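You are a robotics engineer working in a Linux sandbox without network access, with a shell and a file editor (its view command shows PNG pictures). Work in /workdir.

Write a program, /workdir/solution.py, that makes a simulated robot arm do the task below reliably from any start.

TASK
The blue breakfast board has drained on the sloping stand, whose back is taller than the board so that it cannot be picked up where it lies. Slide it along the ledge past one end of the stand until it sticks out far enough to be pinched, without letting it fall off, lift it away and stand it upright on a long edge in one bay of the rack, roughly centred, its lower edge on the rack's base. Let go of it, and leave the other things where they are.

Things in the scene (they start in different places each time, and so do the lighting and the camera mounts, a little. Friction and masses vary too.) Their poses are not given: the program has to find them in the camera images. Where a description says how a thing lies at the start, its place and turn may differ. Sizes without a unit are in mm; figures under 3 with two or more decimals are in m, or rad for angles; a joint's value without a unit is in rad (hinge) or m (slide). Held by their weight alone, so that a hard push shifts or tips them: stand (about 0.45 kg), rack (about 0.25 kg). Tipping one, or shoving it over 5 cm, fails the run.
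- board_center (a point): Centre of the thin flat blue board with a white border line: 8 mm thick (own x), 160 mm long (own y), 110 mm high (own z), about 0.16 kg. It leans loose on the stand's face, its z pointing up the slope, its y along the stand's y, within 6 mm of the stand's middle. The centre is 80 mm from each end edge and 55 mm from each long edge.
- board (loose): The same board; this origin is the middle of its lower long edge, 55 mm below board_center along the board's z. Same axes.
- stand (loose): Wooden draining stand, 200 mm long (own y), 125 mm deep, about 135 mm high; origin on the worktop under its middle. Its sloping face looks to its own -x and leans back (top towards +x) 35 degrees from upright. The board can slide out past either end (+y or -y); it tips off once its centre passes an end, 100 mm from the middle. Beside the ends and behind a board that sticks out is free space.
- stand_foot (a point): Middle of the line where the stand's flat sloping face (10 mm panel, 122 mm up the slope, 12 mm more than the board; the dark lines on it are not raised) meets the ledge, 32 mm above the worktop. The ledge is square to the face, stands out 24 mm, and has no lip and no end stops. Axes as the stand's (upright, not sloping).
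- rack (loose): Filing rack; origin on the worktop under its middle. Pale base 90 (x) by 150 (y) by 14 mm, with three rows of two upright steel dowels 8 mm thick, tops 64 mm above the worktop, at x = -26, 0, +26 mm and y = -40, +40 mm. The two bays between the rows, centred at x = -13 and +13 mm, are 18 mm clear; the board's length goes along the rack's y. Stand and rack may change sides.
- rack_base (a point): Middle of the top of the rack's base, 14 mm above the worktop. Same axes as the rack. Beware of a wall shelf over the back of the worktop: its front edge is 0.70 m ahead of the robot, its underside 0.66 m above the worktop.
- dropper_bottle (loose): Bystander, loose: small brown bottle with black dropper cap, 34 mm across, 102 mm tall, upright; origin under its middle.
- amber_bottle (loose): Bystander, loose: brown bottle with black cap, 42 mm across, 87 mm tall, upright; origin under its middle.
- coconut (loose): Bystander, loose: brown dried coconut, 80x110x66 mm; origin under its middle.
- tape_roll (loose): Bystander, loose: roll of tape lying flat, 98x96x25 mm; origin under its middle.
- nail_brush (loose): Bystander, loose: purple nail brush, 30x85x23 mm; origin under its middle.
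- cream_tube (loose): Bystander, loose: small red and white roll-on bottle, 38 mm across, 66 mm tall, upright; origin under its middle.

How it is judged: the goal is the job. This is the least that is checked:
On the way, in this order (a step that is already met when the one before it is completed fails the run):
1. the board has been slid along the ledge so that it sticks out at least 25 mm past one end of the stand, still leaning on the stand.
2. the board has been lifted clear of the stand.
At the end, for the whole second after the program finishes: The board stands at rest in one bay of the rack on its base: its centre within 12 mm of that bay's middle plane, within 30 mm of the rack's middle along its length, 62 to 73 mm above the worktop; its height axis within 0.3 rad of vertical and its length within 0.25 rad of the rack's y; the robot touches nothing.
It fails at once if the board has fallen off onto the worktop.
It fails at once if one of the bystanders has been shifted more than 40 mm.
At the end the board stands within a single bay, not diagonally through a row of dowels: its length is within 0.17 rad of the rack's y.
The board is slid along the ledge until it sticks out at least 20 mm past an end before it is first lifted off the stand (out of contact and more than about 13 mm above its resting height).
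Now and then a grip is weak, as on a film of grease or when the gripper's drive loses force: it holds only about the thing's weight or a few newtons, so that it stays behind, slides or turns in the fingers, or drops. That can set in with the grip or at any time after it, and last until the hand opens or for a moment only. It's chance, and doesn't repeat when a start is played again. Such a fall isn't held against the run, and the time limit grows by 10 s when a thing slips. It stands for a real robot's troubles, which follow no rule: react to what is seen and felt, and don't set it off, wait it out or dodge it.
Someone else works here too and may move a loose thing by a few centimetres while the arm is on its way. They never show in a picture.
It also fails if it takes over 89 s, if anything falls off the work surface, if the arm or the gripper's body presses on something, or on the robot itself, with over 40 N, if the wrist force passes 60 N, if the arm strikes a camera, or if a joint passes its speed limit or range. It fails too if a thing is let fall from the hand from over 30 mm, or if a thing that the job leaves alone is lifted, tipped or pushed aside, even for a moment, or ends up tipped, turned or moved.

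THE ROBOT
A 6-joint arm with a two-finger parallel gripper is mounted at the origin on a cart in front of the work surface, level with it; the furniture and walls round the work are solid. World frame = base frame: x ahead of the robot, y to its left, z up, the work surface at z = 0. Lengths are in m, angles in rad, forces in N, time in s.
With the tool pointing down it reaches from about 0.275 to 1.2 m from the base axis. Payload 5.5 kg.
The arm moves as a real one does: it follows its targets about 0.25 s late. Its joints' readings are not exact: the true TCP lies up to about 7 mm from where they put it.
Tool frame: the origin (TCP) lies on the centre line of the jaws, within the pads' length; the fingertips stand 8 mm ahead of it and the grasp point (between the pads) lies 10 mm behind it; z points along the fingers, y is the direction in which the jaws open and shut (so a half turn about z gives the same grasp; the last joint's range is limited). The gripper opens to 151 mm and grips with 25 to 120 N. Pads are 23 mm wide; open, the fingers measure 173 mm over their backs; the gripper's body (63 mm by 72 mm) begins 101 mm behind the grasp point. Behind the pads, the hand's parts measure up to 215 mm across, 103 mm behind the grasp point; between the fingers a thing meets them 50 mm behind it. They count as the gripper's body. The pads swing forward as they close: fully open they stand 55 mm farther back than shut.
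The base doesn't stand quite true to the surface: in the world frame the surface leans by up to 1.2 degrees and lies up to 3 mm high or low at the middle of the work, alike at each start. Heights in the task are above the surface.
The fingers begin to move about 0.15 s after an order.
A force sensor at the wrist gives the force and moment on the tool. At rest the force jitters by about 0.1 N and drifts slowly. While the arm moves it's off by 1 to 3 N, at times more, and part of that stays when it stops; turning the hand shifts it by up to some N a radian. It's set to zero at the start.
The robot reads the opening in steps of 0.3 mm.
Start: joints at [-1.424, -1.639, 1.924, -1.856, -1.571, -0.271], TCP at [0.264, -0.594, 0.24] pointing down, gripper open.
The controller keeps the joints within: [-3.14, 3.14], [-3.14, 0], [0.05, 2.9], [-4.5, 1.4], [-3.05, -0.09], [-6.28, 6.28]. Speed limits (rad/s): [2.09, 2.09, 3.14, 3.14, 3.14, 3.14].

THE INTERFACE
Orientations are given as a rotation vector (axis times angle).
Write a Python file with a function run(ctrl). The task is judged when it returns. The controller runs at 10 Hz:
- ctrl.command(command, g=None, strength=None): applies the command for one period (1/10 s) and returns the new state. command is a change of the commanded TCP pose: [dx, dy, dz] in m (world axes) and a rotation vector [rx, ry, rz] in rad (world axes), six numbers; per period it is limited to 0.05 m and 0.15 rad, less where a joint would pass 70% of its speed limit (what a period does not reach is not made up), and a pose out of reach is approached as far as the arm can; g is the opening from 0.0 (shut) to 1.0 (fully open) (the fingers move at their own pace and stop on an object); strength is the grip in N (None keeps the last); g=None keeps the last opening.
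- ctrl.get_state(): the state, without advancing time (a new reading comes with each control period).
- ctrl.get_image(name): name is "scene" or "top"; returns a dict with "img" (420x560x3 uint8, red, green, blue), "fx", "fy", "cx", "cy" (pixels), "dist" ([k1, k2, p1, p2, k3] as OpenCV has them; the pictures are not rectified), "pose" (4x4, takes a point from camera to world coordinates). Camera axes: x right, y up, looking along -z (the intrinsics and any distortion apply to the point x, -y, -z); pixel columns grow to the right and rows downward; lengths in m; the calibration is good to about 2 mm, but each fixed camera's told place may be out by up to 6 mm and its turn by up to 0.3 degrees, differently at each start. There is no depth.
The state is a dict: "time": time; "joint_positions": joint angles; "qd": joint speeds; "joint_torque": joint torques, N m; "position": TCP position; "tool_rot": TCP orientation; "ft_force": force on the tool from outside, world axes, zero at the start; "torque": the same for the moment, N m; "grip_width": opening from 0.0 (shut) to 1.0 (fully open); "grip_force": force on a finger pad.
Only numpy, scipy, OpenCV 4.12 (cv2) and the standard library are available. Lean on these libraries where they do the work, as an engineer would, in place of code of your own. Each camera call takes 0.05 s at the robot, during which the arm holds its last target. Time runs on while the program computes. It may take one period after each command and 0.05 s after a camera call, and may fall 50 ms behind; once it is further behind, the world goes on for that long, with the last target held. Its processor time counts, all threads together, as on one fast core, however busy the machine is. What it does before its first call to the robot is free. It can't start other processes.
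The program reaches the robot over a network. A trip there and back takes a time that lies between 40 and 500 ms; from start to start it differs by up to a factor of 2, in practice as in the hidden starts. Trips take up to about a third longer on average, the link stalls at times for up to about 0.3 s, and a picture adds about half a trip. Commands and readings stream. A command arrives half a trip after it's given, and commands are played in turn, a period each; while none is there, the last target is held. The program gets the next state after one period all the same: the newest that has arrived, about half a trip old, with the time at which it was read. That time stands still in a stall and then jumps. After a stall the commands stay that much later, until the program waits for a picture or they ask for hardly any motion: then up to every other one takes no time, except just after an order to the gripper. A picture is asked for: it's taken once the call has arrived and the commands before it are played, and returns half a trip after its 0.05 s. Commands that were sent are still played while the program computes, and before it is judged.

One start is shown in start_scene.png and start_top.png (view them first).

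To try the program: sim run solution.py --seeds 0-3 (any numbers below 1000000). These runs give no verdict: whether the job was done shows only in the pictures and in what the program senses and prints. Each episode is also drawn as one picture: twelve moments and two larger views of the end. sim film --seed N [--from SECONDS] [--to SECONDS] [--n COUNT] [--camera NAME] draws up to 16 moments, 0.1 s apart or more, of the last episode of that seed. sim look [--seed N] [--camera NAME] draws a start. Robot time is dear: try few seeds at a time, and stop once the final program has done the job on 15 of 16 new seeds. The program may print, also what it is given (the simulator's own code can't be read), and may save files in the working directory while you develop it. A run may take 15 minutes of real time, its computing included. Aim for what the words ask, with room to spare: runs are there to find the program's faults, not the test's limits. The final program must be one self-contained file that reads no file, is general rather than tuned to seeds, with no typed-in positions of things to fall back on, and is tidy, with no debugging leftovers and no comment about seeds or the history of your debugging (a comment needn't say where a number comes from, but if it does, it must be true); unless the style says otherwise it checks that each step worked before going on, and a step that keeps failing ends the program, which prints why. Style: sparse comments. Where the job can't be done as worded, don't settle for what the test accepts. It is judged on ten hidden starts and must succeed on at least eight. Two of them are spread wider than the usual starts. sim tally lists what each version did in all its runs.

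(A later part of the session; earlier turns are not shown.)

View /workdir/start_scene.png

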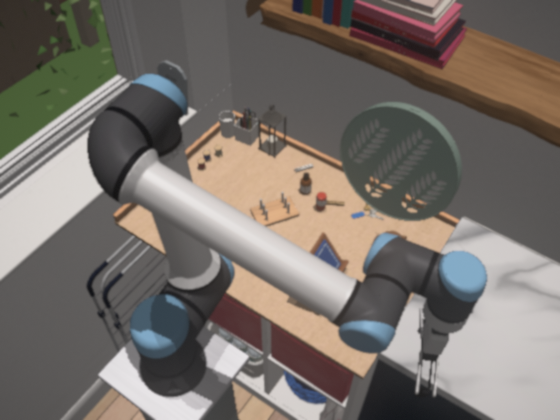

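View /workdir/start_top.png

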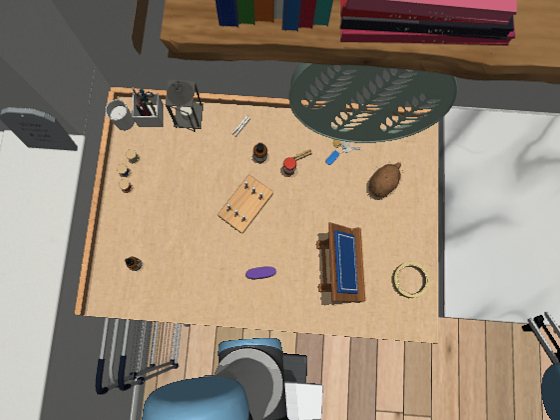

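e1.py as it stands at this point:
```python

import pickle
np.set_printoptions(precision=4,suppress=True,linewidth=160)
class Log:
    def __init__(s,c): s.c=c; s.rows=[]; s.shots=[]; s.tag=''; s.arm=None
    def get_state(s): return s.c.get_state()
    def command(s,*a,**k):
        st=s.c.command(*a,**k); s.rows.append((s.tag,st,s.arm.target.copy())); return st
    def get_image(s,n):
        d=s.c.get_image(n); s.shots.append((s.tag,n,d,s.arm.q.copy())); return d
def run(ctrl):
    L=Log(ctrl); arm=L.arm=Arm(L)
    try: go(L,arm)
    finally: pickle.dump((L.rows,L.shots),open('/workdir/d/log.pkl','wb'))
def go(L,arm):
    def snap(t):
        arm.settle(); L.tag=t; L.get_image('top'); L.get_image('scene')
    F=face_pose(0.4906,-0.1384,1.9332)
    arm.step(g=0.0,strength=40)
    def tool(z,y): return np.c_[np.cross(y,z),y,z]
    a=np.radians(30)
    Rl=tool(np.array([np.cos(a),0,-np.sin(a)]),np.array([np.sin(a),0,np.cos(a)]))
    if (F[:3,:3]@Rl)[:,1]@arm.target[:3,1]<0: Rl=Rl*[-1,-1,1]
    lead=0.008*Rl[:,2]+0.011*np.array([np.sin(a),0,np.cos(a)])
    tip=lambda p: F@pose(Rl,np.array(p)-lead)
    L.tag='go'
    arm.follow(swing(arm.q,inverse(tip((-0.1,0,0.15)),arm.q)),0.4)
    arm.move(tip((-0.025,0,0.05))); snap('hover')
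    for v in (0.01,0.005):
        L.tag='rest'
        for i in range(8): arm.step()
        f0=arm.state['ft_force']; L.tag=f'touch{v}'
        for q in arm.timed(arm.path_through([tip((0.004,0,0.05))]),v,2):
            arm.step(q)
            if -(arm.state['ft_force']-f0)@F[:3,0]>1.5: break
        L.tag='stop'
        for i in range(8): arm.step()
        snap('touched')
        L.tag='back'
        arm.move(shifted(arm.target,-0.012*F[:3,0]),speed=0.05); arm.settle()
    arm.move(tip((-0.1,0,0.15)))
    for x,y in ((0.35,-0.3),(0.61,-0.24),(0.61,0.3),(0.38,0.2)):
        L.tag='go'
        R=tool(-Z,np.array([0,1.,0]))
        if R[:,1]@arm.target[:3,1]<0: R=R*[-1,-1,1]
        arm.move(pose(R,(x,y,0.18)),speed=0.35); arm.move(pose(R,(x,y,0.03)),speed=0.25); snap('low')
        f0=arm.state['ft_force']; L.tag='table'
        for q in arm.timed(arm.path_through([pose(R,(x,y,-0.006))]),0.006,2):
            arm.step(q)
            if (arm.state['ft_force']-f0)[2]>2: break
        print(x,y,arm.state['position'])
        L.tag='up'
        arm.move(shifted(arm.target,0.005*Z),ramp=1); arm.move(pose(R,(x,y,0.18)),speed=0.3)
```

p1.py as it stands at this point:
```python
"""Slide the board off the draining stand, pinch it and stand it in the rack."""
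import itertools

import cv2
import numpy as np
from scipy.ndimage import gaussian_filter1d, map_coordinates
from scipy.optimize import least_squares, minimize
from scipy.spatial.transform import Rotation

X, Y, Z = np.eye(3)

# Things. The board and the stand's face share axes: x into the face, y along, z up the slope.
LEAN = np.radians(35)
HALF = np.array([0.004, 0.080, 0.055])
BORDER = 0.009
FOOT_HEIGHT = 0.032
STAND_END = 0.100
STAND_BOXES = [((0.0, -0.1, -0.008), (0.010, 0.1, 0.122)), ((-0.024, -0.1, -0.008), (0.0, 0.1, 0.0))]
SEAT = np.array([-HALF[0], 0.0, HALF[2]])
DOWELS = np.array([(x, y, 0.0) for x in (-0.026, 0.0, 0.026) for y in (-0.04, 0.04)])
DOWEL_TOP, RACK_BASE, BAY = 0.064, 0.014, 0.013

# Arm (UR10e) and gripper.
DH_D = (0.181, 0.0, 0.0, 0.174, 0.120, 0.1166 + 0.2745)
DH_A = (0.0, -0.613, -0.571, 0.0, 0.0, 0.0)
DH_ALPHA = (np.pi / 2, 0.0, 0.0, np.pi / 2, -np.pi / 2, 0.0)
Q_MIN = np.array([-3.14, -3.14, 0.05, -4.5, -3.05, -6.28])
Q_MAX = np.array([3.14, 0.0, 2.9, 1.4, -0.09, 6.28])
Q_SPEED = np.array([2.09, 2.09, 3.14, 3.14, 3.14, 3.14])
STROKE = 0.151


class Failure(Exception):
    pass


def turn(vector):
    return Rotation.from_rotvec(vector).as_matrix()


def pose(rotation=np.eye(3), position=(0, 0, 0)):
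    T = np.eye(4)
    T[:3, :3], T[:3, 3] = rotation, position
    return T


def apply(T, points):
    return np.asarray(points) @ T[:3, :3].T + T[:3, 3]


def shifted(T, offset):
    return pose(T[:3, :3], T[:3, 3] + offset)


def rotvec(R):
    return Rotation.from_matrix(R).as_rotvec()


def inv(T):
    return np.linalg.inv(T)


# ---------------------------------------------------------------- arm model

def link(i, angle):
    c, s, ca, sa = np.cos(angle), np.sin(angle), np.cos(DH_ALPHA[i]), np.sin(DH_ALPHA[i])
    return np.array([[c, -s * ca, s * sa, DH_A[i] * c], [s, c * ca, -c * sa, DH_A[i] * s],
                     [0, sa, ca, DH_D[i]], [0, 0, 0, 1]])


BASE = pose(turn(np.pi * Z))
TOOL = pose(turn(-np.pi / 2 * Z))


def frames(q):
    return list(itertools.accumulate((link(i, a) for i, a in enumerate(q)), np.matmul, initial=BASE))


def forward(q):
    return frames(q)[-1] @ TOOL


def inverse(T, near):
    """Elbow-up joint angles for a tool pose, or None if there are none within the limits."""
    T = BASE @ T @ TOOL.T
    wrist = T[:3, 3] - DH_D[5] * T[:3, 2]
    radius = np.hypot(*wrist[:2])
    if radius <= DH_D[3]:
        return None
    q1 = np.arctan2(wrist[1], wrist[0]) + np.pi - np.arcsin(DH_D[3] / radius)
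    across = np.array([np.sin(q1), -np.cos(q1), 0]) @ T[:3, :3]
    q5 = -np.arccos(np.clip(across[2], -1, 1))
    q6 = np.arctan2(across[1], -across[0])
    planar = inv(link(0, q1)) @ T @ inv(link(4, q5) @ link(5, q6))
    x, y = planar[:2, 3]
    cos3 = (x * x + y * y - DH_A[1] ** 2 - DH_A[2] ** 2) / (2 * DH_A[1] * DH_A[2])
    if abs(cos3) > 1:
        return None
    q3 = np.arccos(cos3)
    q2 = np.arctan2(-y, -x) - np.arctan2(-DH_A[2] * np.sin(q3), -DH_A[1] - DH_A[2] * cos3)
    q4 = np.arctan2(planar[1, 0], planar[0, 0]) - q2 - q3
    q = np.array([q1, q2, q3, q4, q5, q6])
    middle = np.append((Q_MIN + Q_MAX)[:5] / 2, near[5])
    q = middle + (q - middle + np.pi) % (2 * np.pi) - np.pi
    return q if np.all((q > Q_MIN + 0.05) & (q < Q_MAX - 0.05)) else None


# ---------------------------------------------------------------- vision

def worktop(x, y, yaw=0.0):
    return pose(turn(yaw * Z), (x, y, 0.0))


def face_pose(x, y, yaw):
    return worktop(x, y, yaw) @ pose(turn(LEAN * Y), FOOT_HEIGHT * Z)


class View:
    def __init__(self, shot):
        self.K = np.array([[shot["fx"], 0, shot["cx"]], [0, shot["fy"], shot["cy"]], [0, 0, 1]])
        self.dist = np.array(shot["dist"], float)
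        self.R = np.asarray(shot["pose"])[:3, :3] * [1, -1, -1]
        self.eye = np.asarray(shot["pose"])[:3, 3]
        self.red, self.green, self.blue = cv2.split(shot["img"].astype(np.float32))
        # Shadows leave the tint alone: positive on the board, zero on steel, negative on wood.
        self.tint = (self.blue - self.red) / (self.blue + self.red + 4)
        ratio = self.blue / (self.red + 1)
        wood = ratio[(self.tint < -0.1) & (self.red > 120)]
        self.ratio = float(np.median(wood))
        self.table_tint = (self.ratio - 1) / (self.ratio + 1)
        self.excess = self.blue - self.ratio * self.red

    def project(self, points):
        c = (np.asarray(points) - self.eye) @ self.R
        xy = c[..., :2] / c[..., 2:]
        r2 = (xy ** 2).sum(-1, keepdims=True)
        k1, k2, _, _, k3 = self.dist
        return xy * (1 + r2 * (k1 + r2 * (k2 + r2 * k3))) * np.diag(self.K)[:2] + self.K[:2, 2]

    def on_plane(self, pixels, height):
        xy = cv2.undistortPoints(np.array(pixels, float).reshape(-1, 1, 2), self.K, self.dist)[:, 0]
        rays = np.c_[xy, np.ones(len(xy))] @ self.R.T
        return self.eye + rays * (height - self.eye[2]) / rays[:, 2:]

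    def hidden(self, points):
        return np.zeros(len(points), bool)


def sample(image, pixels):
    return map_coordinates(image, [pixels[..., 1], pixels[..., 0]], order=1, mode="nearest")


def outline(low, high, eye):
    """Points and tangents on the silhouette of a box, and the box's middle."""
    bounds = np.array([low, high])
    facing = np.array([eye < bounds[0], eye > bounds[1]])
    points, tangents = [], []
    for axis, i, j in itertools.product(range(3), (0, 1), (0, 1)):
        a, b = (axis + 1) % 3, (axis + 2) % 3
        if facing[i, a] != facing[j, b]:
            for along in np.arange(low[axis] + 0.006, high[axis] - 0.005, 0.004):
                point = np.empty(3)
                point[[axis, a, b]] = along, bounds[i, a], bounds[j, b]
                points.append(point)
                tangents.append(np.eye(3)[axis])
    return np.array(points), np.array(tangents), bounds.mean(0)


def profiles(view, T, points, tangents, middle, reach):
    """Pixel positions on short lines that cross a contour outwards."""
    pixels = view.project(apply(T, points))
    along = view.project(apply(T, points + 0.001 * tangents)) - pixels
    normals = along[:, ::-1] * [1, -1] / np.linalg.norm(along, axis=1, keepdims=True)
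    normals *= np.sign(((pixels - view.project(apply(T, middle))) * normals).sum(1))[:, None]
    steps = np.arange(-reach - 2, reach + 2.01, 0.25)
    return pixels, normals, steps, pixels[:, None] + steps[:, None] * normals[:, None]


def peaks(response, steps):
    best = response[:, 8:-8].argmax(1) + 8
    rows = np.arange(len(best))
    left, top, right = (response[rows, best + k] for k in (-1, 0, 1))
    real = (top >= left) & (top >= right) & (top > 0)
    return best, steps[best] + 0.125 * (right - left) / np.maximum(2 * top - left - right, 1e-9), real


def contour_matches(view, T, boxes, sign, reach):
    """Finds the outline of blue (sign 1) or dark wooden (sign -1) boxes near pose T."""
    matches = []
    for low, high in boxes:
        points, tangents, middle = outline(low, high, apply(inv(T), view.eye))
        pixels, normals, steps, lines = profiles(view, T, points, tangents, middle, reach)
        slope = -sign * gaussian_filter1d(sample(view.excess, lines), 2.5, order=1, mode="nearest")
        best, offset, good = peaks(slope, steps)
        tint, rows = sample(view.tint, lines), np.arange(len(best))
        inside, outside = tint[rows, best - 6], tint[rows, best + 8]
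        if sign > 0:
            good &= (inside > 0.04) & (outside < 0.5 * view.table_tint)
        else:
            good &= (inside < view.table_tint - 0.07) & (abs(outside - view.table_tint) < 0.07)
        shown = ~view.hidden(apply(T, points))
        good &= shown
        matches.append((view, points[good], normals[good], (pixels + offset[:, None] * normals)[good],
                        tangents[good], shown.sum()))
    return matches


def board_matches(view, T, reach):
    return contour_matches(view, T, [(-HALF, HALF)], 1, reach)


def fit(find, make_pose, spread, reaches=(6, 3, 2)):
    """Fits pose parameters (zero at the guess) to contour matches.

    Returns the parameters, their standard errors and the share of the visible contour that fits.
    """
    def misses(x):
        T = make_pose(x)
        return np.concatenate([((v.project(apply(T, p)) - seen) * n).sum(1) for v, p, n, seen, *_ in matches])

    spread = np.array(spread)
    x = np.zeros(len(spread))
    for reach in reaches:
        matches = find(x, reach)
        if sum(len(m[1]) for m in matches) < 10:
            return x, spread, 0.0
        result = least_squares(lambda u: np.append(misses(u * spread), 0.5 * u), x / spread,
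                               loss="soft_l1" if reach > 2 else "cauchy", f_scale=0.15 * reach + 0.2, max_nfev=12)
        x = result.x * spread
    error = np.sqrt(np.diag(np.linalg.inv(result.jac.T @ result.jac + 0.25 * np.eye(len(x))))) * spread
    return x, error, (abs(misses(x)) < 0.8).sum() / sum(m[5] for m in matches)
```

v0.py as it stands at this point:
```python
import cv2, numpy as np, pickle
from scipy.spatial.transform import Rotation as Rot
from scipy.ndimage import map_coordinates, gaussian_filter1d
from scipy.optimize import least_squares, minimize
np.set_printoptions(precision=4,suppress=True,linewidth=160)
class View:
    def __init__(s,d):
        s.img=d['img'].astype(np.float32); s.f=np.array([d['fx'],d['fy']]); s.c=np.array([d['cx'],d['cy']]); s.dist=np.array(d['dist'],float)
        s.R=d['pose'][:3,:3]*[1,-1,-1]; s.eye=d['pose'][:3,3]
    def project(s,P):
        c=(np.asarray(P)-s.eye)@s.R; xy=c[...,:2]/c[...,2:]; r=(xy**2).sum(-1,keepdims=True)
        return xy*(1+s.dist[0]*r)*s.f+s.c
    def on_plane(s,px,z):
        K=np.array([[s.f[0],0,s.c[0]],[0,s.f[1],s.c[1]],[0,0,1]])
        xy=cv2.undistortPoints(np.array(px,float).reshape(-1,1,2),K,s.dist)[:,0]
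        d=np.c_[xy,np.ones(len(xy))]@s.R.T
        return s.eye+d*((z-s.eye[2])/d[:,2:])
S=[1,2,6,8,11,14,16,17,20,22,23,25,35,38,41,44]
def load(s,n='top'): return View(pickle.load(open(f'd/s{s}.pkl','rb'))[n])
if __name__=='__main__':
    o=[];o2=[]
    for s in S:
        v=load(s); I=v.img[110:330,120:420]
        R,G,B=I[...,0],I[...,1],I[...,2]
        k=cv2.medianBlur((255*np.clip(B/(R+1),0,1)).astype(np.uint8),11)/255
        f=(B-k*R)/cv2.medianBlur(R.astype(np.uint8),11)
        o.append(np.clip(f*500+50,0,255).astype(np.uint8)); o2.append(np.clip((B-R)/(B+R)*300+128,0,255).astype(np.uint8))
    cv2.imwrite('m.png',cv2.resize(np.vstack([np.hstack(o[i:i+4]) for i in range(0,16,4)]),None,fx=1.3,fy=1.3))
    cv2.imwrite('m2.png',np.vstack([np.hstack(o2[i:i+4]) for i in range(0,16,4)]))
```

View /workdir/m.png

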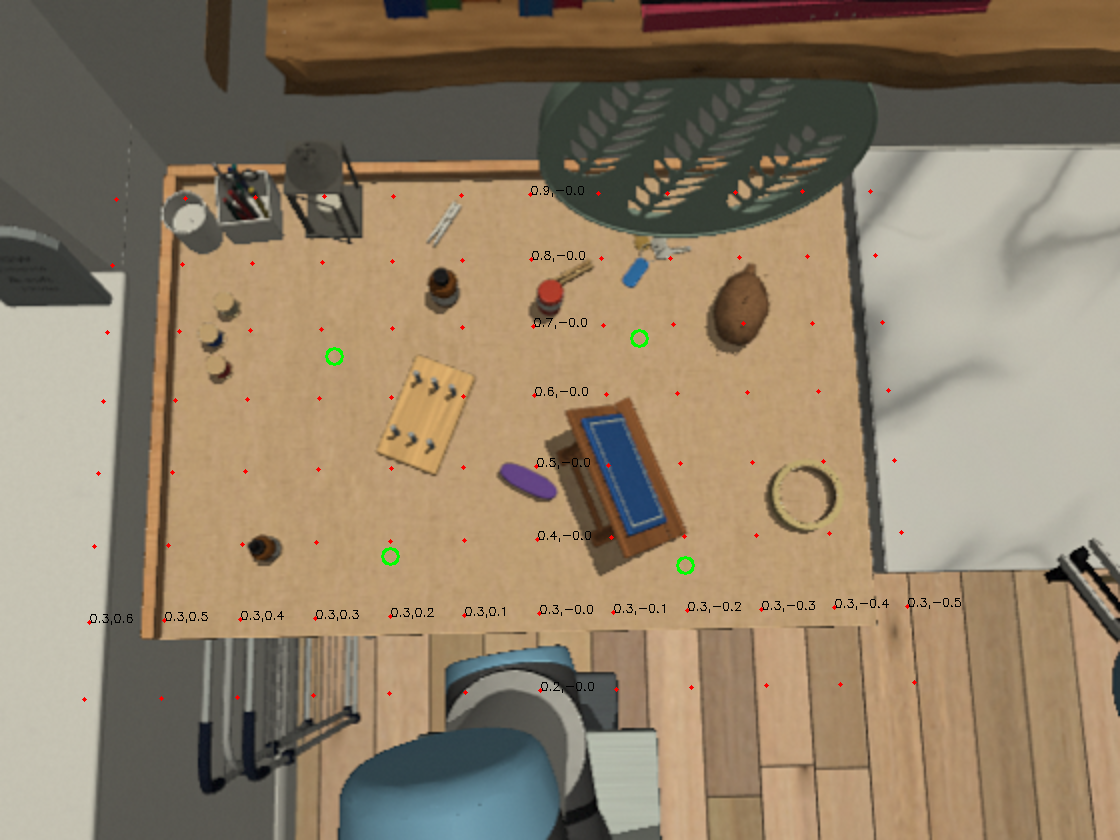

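```bash
cd /workdir; cp d/log.pkl d/log_e1.pkl; python3 - <<'E'
import pickle,numpy as np,cv2
from p1 import *
np.set_printoptions(precision=2,suppress=True,linewidth=200)
rows,shots=pickle.load(open('d/log.pkl','rb'))
for t,s,T in rows[-14:]:
    print(t,round(s['time'],2),s['position']*1000,T[2,3]*1000,'F',s['ft_force'],round(s['grip_force'],1))
a=np.vstack([np.hstack([shots[i+j][2]['img'][...,::-1] for j in (0,1)]) for i in (0,6)])
b=np.hstack([cv2.resize(shots[i][2]['img'][190:302,270:410,::-1],None,fx=4,fy=4,interpolation=cv2.INTER_CUBIC) for i in (0,4)])
cv2.imwrite('m.png',np.vstack([a,b]))
E
```

View /workdir/m.png

```text
table 28.73 [ 350.04 -300.09   18.85] 16.09880484401399 F [ 0.3   0.51 -0.11] 0.0
table 28.83 [ 350.04 -300.07   18.24] 15.512036824782694 F [ 0.54  0.6  -0.13] 0.0
table 28.93 [ 350.05 -300.1    17.73] 14.925673937585204 F [ 0.35  0.61 -0.08] 0.0
table 29.0 [ 350.05 -300.09   17.28] 14.339717999389713 F [0.8  0.83 0.03] 0.0
table 29.12 [ 350.04 -300.08   16.55] 13.754170824995027 F [ 0.75  1.05 -0.28] 0.0
table 29.23 [ 350.03 -300.08   15.91] 13.169034227029252 F [ 0.48  0.81 -0.33] 0.0
table 29.32 [ 350.05 -300.09   15.39] 12.584310015942513 F [ 0.07  0.47 -0.2 ] 0.0
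table 29.4 [ 350.04 -300.07   14.93] 11.996992226193882 F [ 0.26  1.02 -0.15] 0.0
table 29.49 [ 350.01 -300.06   14.39] 11.404053191155505 F [0.36 0.73 0.01] 0.0
table 29.57 [ 350.02 -300.08   13.93] 10.808480004132203 F [0.74 0.77 0.18] 0.0
table 29.67 [ 350.02 -300.03   13.36] 10.213282395978073 F [0.84 0.74 0.21] 0.0
table 29.82 [ 350.02 -300.01   12.44] 9.618462321408394 F [0.33 0.48 0.05] 0.0
table 29.92 [ 350.02 -300.01   11.91] 9.024021732796427 F [0.33 0.18 0.14] 0.0
table 30.02 [ 350.05 -300.24   11.47] 8.429962580171036 F [-4.46  6.04 17.1 ] 8.5
```

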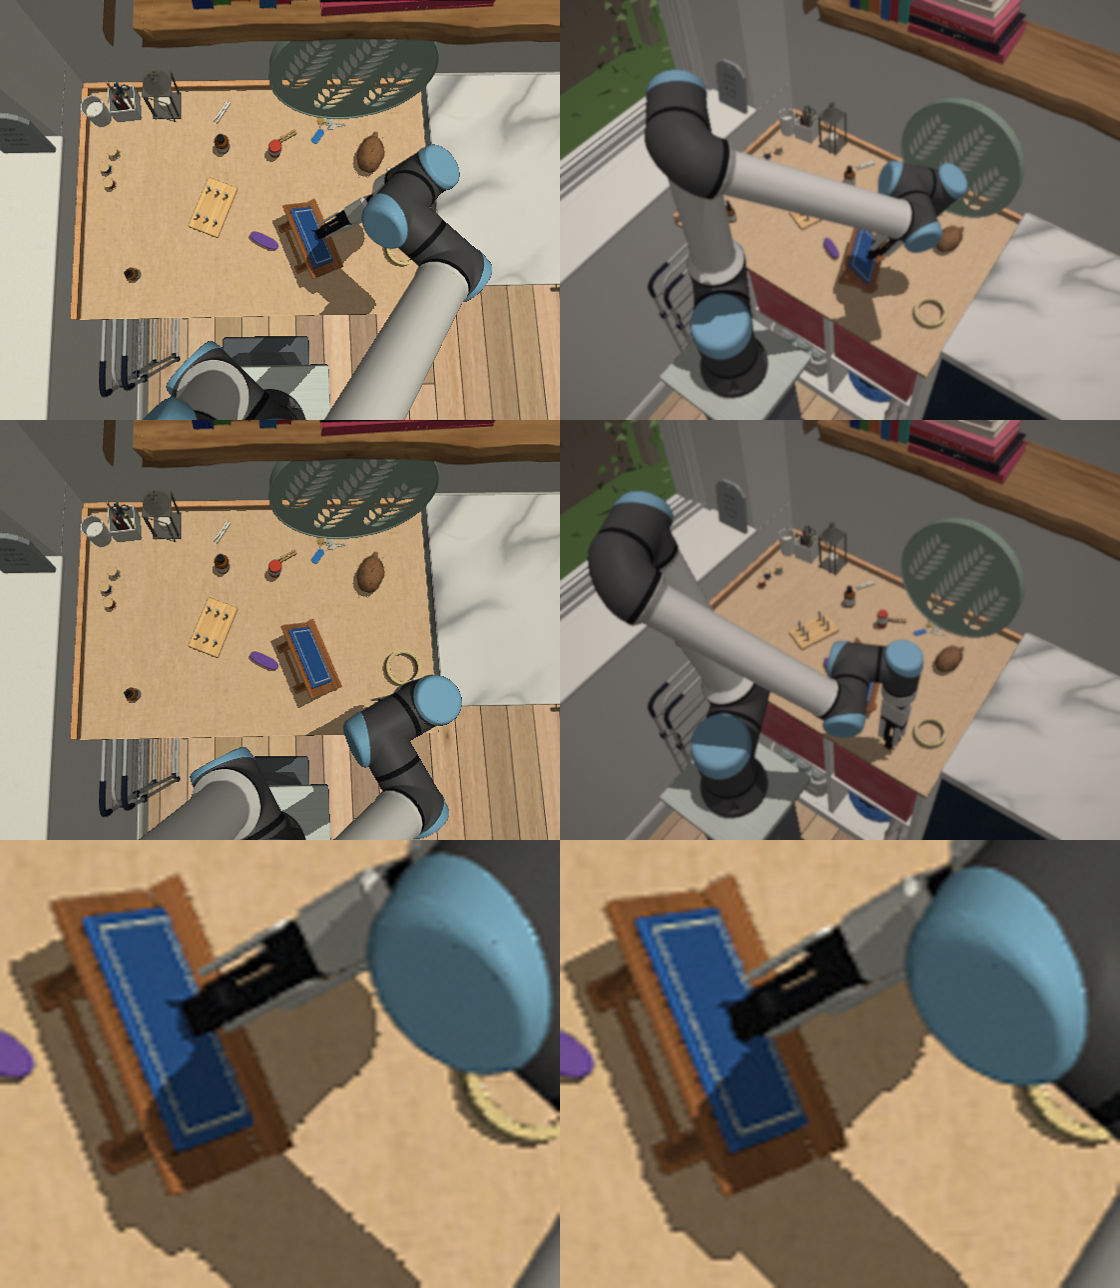

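```bash
cd /workdir; python3 - <<'E'
import pickle,numpy as np,cv2
rows,shots=pickle.load(open('d/log.pkl','rb'))
a=cv2.resize(shots[6][2]['img'][:210,:,::-1],None,fx=2.5,fy=2.5,interpolation=cv2.INTER_CUBIC)
b=cv2.resize(shots[7][2]['img'][:330,:,::-1],None,fx=2.5,fy=2.5,interpolation=cv2.INTER_CUBIC)
cv2.imwrite('m.png',np.vstack([a,b]))
E
```

View /workdir/m.png

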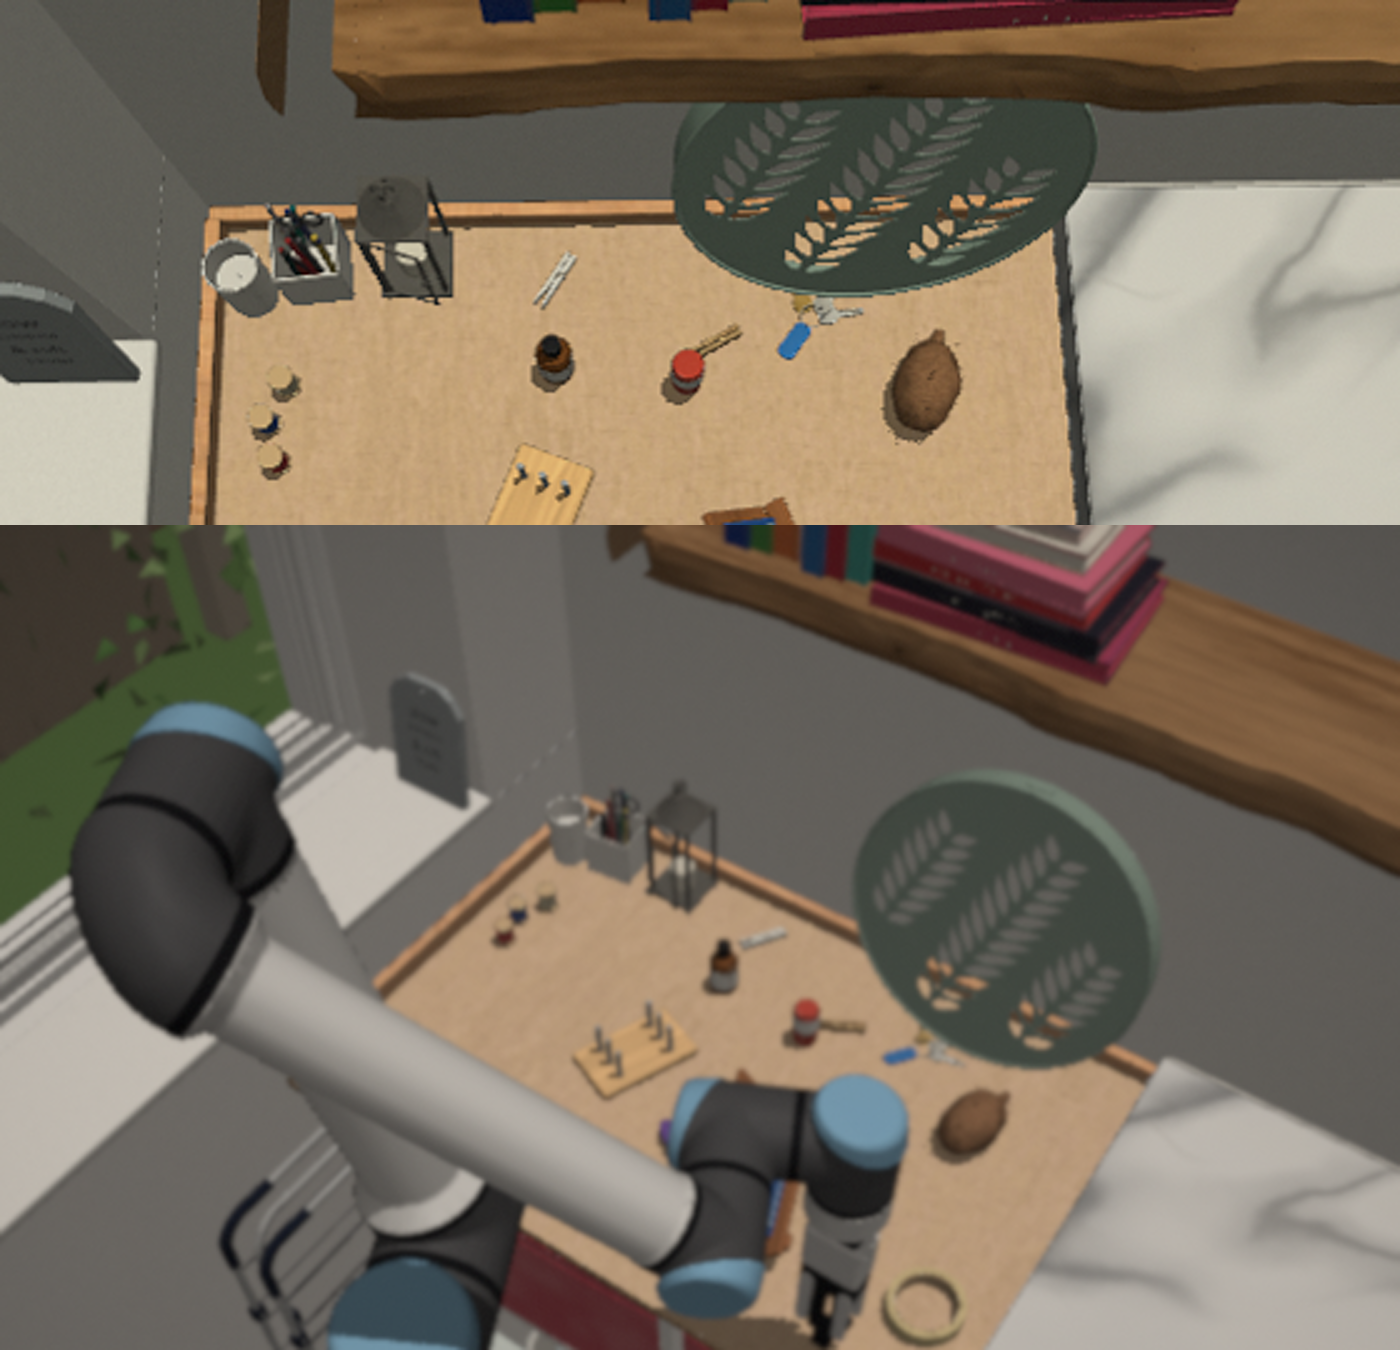

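```bash
cd /workdir; python3 - <<'E'
import pickle,numpy as np,cv2
from p1 import *
np.set_printoptions(precision=3,suppress=True,linewidth=200)
rows,shots=pickle.load(open('d/log.pkl','rb'))
a,b=View(shots[6][2]),View(shots[7][2])
for n,p,q in [('sill',(156,341),(490,275)),('corner',(164,155),(575,205)),('plate',(885,160),(1005,395)),('plateleft',(678,175),(857,350)),('table',(210,208),(585,272)),('shelf',(358,117),(647,50)),('stone',(138,378),(467,283)),('marble',(1070,185),(1165,535))]:
    r=least_squares(lambda P:np.r_[a.project(P)-np.array(p)/2.5,b.project(P)-np.array(q)/2.5],[.7,0,.1]);print(n,r.x,r.fun)
E
python3 - <<'E'
s=open('/workdir/e1.py').read()
s=s[:s.index('def go(')]
open('/workdir/log.py','w').write(s)
open('/workdir/e2.py','w').write('''
def go(L,arm):
    arm.step(g=0.0,strength=25)
    R=np.c_[[-1,0,0],[0,1,0],[0,0,-1.]]
    if R[:,1]@arm.target[:3,1]<0: R=R*[-1,-1,1]
    for x,y in ((0.34,-0.28),(0.61,-0.24),(0.61,0.3),(0.34,0.28)):
        arm.move(pose(R,(x,y,0.18)),speed=0.35); arm.move(pose(R,(x,y,0.024 if x>.5 else 0.018)),speed=0.25); arm.settle()
        f0=arm.state['ft_force']
        for q in arm.timed(arm.path_through([pose(R,(x,y,-0.004))]),0.002,1):
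            arm.step(q)
            if (arm.state['ft_force']-f0)[2]>2: break
        print(x,y,arm.state['position'][2]-0.008,arm.state['ft_force']-f0)
        arm.move(shifted(arm.target,0.02*Z),speed=0.3,ramp=1); arm.move(pose(R,(x,y,0.18)),speed=0.3)
''')
E
cat p1.py p2.py log.py e2.py > x.py; sim run x.py --seeds 1-2;  sim run x.py --seeds 5
```

```text
sill [0.729 0.512 0.171] [ 0.643 -0.6   -1.27   0.091]
corner [0.937 0.521 0.157] [ 0.557 -0.561 -1.135  0.196]
plate [ 0.892 -0.217  0.218] [ 0.353 -0.457 -0.682  0.363]
plateleft [ 0.889 -0.009  0.188] [-0.701  0.844  1.358 -0.578]
table [0.943 0.519 0.021] [ 0.871 -0.875 -1.682  0.287]
shelf [0.695 0.201 0.663] [ 1.048 -1.159 -2.658  0.811]
stone [0.689 0.523 0.179] [ 1.055 -0.965 -2.081  0.094]
marble [ 0.943 -0.464  0.056] [ 0.346 -0.469 -0.625  0.368]
seed 1: ran (44.3 s)
  peaks (forces smoothed over 0.04 s; joint_speed as a share of its limit): {'wrist_N': 37.32, 'joint_speed': 0.27}
  printed:
    0.34 -0.28 0.003176054280840883 [-0.7668  0.8619  3.8267]
    0.61 -0.24 0.006837795430859573 [-1.7658  0.3891  2.4911]
    0.61 0.3 -0.0012900168718868541 [-1.1336  0.018   2.9079]
    0.34 0.28 -0.005386813310946337 [-1.6254  0.0008  4.1587]
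seed 2: ran (43.84 s)
  peaks (forces smoothed over 0.04 s; joint_speed as a share of its limit): {'wrist_N': 36.82, 'joint_speed': 0.27}
  printed:
    0.34 -0.28 0.0031708361471737053 [-0.6739  1.2271  4.1116]
    0.61 -0.24 0.006877954030800236 [-0.9325  0.2101  2.4009]
    0.61 0.3 -0.0012972468789442318 [-1.7222 -1.0508  5.3729]
    0.34 0.28 -0.0054543998546426 [-3.5127 -1.1057  8.1242]
seed 1 drawn, picture: /workdir/pics/film_19_1.png
seed 2 drawn, picture: /workdir/pics/film_19_2.png
2 run
seed 5: ran (44.59 s)
  peaks (forces smoothed over 0.04 s; joint_speed as a share of its limit): {'wrist_N': 37.92, 'joint_speed': 0.27}
  printed:
    0.34 -0.28 0.0032033040817828692 [-0.2981  0.4582  2.6088]
    0.61 -0.24 0.006840716487990202 [-2.0531  0.5586  3.1014]
    0.61 0.3 -0.0013243283987287111 [-4.0115 -0.676   6.4597]
    0.34 0.28 -0.005394953934335905 [-2.0943 -0.1795  4.6156]
seed 5 drawn, picture: /workdir/pics/film_20_5.png
1 run
```

```bash
cd /workdir; python3 - <<'E'
s=open('p1.py').read()
s=s.replace("BORDER = 0.009\n","")
s=s.replace("0.1166 + 0.2745","0.3917")
s=s.replace('''# Arm (UR10e)''','''# The cell: the worktop's plane in the robot's frame (measured by touch), shelf and walls.
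WORKTOP_HEIGHT, WORKTOP_SLOPE = -0.0065, np.array([0.016, -0.0152])
SHELF_X, SHELF_Z, BACK_WALL_X, LEFT_WALL_Y = 0.695, 0.655, 0.87, 0.515

# Arm (UR10e)''')
s=s.replace('''def worktop(x, y, yaw=0.0):
    return pose(turn(yaw * Z), (x, y, 0.0))
''','''WORKTOP = pose(turn([WORKTOP_SLOPE[1], -WORKTOP_SLOPE[0], 0]), WORKTOP_HEIGHT * Z)
UP = WORKTOP[:3, 2]


def worktop(x, y, yaw):
    return WORKTOP @ pose(turn(yaw * Z), (x, y, 0.0))


def height(points):
    return (points - WORKTOP[:3, 3]) @ UP
''')
s=s.replace('''# ---------------------------------------------------------------- vision
''','''HAND_BALLS = np.array([(0, 0, -0.008, 0.02), (0, 0, -0.032, 0.022)]
                      + [(0, y, z, 0.022) for y in (-0.022, 0.022) for z in (-0.06, -0.085, -0.11)]
                      + [(0, 0, z, 0.047) for z in np.arange(-0.14, -0.42, -0.03)])


def balls(q):
    """The arm as rows of (x, y, z, radius): base and upper arm, forearm and wrist, hand."""
    def rod(a, b, radius, count):
        return np.c_[np.linspace(a, b, count), np.full(count, radius)]

    F = frames(q)
    o, side = [T[:3, 3] for T in F], F[1][:3, 2]
    inner = np.vstack([rod(o[0], o[1], 0.095, 3), rod(o[1], o[1] + 0.18 * side, 0.095, 3),
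                       rod(o[1] + 0.176 * side, o[2] + 0.176 * side, 0.066, 12),
                       rod(o[2] + 0.03 * side, o[2] + 0.18 * side, 0.078, 4)])
    outer = np.vstack([rod(o[2] + 0.039 * side, o[3] + 0.039 * side, 0.05, 16), rod(o[3] + 0.02 * side, o[4], 0.055, 5),
                       rod(o[4] - 0.025 * F[4][:3, 2], o[5], 0.053, 5)])
    return inner, outer, np.c_[apply(F[6] @ TOOL, HAND_BALLS[:, :3]), HAND_BALLS[:, 3]]


def gaps(a, b):
    return cdist(a[:, :3], b[:, :3]) - a[:, 3:] - b[:, 3]


def clearance(q, obstacles):
    """Least distance of the arm from itself, the furniture and obstacles (rows as in balls)."""
    inner, outer, hand = balls(q)
    x, y, z, r = np.vstack([inner, outer, hand]).T
    shelf = np.hypot(np.maximum(SHELF_X - x, 0), np.maximum(SHELF_Z - z, 0))
    walls = np.min([shelf, BACK_WALL_X - x, LEFT_WALL_Y - y], axis=0) - r
    return min(walls.min(), gaps(np.vstack([outer[-11:], hand]), inner).min(), gaps(hand[:-6], outer[:16]).min(),
               gaps(np.vstack([outer, hand]), obstacles).min(initial=1.0))


def hidden(points, eye, q):
    arm = np.vstack(balls(q))
    rays, centres = points - eye, arm[:, :3] - eye
    length = np.linalg.norm(rays, axis=1, keepdims=True)
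    along = rays @ centres.T / length
    near = np.clip(along, 0, length)
    return ((centres ** 2).sum(1) - 2 * near * along + near ** 2 < (arm[:, 3] + 0.004) ** 2).any(1)


# ---------------------------------------------------------------- vision
''')
s=s.replace("from scipy.spatial.transform","from scipy.spatial.distance import cdist\nfrom scipy.spatial.transform")
s=s.replace("def __init__(self, shot):\n","def __init__(self, shot, q):\n        self.q = q\n")
s=s.replace('''    def on_plane(self, pixels, height):''','''    def on_plane(self, pixels, level):''')
s=s.replace("return self.eye + rays * (height - self.eye[2]) / rays[:, 2:]","return self.eye + rays * (level - height(self.eye)) / (rays @ UP)[:, None]")
s=s.replace("return np.zeros(len(points), bool)","return hidden(points, self.eye, self.q)")
s+='''

def dowel_map(view):
    spots = cv2.morphologyEx(np.minimum(view.tint, 0.05), cv2.MORPH_TOPHAT, np.ones((6, 6), np.uint8))
    return np.maximum(spots - 0.04, 0)


def find_rack(view):
    """Rack pose from its six steel dowels, or None."""
    spots, cell, pad = dowel_map(view), 0.0025, 20
    xs, ys = np.arange(0.2, 0.92, cell), np.arange(-0.52, 0.56, cell)
    grid = np.stack(np.meshgrid(xs, ys, DOWEL_SEEN, indexing="ij"), -1)[:, :, 0]
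    pixels = view.project(apply(WORKTOP, grid)).astype(np.float32)
    flat = cv2.remap(cv2.GaussianBlur(spots, (0, 0), 1.0), pixels[..., 0], pixels[..., 1], cv2.INTER_LINEAR)
    flat = np.sqrt(np.minimum(flat, 0.07))

    def at(points):
        return [flat[pad + i:len(xs) - pad + i, pad + j:len(ys) - pad + j]
                for i, j, _ in np.round(points / cell).astype(int)]

    best = (-1.0,)
    for yaw in np.radians(np.arange(0, 180, 4)):
        R = turn(yaw * Z)
        dowels = at(DOWELS @ R.T)
        score = sum(dowels) + 3 * np.minimum.reduce(dowels) - sum(at(DOWELS * [1, 0.3, 1] @ R.T))
        i, j = np.unravel_index(score.argmax(), score.shape)
        best = max(best, (score[i, j], xs[pad + i], ys[pad + j], yaw))
    if best[0] < 0.8:
        return None

    def predicted(x):
        return view.project(apply(worktop(*x), DOWELS + DOWEL_SEEN * Z))

    x = np.array(best[1:])
    window = np.stack(np.meshgrid(*[np.arange(-7, 7.1, 0.5)] * 2), -1).reshape(-1, 2)
    for _ in range(3):
        foot, top = (view.project(apply(worktop(*x), DOWELS + z * Z))[:, None] for z in (RACK_BASE, DOWEL_TOP))
        pixels, axis = predicted(x)[:, None] + window, top - foot
        share = np.clip(((pixels - foot) * axis).sum(-1) / ((axis ** 2).sum(-1) + 1e-9), 0, 1)
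        weight = sample(spots, pixels) * (np.linalg.norm(pixels - foot - share[..., None] * axis, axis=-1) < 3.2) + 1e-9
        seen = (pixels * weight[..., None]).sum(1) / weight.sum(1)[:, None]
        result = least_squares(lambda x: (predicted(x) - seen).ravel(), x, loss="soft_l1", f_scale=0.4)
        x = result.x
    find_rack.info = best[0], abs(result.fun).max(), x
    return worktop(*x) if abs(result.fun).max() < 2 else None
'''
s=s.replace("DOWEL_TOP, RACK_BASE, BAY = 0.064, 0.014, 0.013","DOWEL_TOP, DOWEL_SEEN, RACK_BASE, BAY = 0.064, 0.042, 0.014, 0.013")
open('p1.py','w').write(s)
E
cat > t3.py <<'E'
from p1 import *
import pickle,time
np.set_printoptions(precision=2,suppress=True,linewidth=160)
q=np.array([-1.42399703, -1.63869224,  1.92420303, -1.85631126, -1.5707952 ,-0.27099179])
S=[1,2,6,8,11,14,16,17,20,22,23,25,35,38,41,44]
ims=[]
for s in S:
    v=View(pickle.load(open(f'd/s{s}.pkl','rb'))['top'],q)
    t=time.time();T=find_rack(v);t=time.time()-t
    mk=lambda x:T@pose(turn(x[2]*Z),(x[0],x[1],0))
    def fm(x,r):
        pts,tg,mid=outline((-.045,-.075,0),(.045,.075,.014),apply(inv(mk(x)),v.eye))
        px,n,st,li=profiles(v,mk(x),pts,tg,mid,r)
        b,o,g=peaks(gaussian_filter1d(sample(v.tint,li),2.5,order=1,mode='nearest'),st)
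        return [(v,pts[g],n[g],(px+o[:,None]*n)[g],0,len(g))]
    x,e,sh=fit(fm,mk,(.01,.01,.1),(2,2))
    print(s,round(t,2),np.array(find_rack.info[:2]),find_rack.info[2],'edge-dowel mm,mrad',x*1000,round(sh,2),'eye',apply(inv(T),v.eye)[:2])
    im=cv2.resize(cv2.merge([v.blue,v.green,v.red]).astype(np.uint8),None,fx=4,fy=4,interpolation=cv2.INTER_CUBIC)
    for p in v.project(apply(T,np.vstack([DOWELS+.064*Z,[(a,b,.014) for a in(-.045,.045) for b in (-.075,.075)]]))): cv2.circle(im,np.round(p*4+1.5).astype(int),2,(0,0,255),-1)
    c=(v.project(T[:3,3])*4).astype(int); ims.append(im[c[1]-150:c[1]+150,c[0]-150:c[0]+150])
cv2.imwrite('m.png',np.vstack([np.hstack(ims[i:i+4]) for i in range(0,16,4)]))
rows,shots=pickle.load(open('d/log_e1.pkl','rb'))
o=[]
for i in (0,1,6,7):
    v=View(shots[i][2],shots[i][3]);im=shots[i][2]['img'][...,::-1].copy()
    P=v.on_plane(np.stack(np.meshgrid(np.arange(560),np.arange(420)),-1).reshape(-1,2),0)
    h=v.hidden(P).reshape(420,560).astype(np.uint8)
    cv2.drawContours(im,cv2.findContours(h,cv2.RETR_LIST,cv2.CHAIN_APPROX_NONE)[0],-1,(0,0,255),1);o.append(im)
    print(clearance(v.q,np.zeros((0,4))))
cv2.imwrite('m2.png',np.vstack([np.hstack(o[:2]),np.hstack(o[2:])]))
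E
python3 t3.py
```

View /workdir/m.png

View /workdir/m2.png

```text
1 0.16 [2.38 0.16] [0.58 0.15 1.18] edge-dowel mm,mrad [0.19 0.36 0.16] 0.98 eye [-0.22  0.18]
2 0.17 [2.38 0.14] [0.44 0.13 1.22] edge-dowel mm,mrad [-0.61  0.63 -0.83] 0.98 eye [-0.15  0.07]
6 0.15 [2.37 0.16] [0.45 0.23 1.11] edge-dowel mm,mrad [-0.94  0.13 -2.48] 0.99 eye [-0.27  0.02]
8 0.14 [2.35 0.27] [ 0.55 -0.12  0.86] edge-dowel mm,mrad [ 0.07  0.52 -1.11] 0.99 eye [-0.05  0.28]
11 0.14 [2.38 0.16] [ 0.44 -0.24  0.69] edge-dowel mm,mrad [-0.09 -0.63 -0.35] 0.88 eye [0.06 0.28]
14 0.16 [2.38 0.12] [ 0.59 -0.07  1.06] edge-dowel mm,mrad [-0.22 -0.79  0.2 ] 0.81 eye [-0.07  0.29]
16 0.18 [2.34 0.08] [ 0.53 -0.31  0.82] edge-dowel mm,mrad [ 0.13  0.03 -1.51] 0.95 eye [0.08 0.39]
17 0.16 [2.38 0.19] [ 0.64 -0.17  1.09] edge-dowel mm,mrad [ 0.28 -0.04 -0.72] 0.81 eye [0.03 0.37]
20 0.16 [2.38 0.17] [ 0.48 -0.13  1.09] edge-dowel mm,mrad [-0.18  0.03  0.17] 0.98 eye [0.07 0.2 ]
22 0.15 [2.35 0.24] [0.6  0.05 0.84] edge-dowel mm,mrad [-0.05  0.6  -0.93] 1.0 eye [-0.21  0.17]
23 0.16 [2.38 0.18] [ 0.58 -0.07  0.75] edge-dowel mm,mrad [-0.11 -0.07 -1.98] 1.0 eye [-0.14  0.25]
25 0.15 [2.38 0.13] [ 0.42 -0.27  1.15] edge-dowel mm,mrad [-0.13  0.4   0.3 ] 0.98 eye [0.23 0.22]
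35 0.17 [2.38 0.11] [ 0.62 -0.18  1.04] edge-dowel mm,mrad [ 0.21 -0.21 -1.97] 0.81 eye [0.02 0.35]
38 0.18 [2.37 0.08] [ 0.46 -0.1   0.74] edge-dowel mm,mrad [-0.63  0.91  0.09] 0.99 eye [-0.05  0.17]
41 0.17 [2.38 0.1 ] [0.41 0.21 1.22] edge-dowel mm,mrad [ 0.    0.31 -0.88] 0.99 eye [-0.22  0.03]
44 0.15 [2.38 0.29] [ 0.51 -0.08  0.84] edge-dowel mm,mrad [-0.33  0.5   1.21] 0.98 eye [-0.05  0.19]
0.16085245982696827
0.16085245982696827
0.14542914428756287
0.14542914428756287
```

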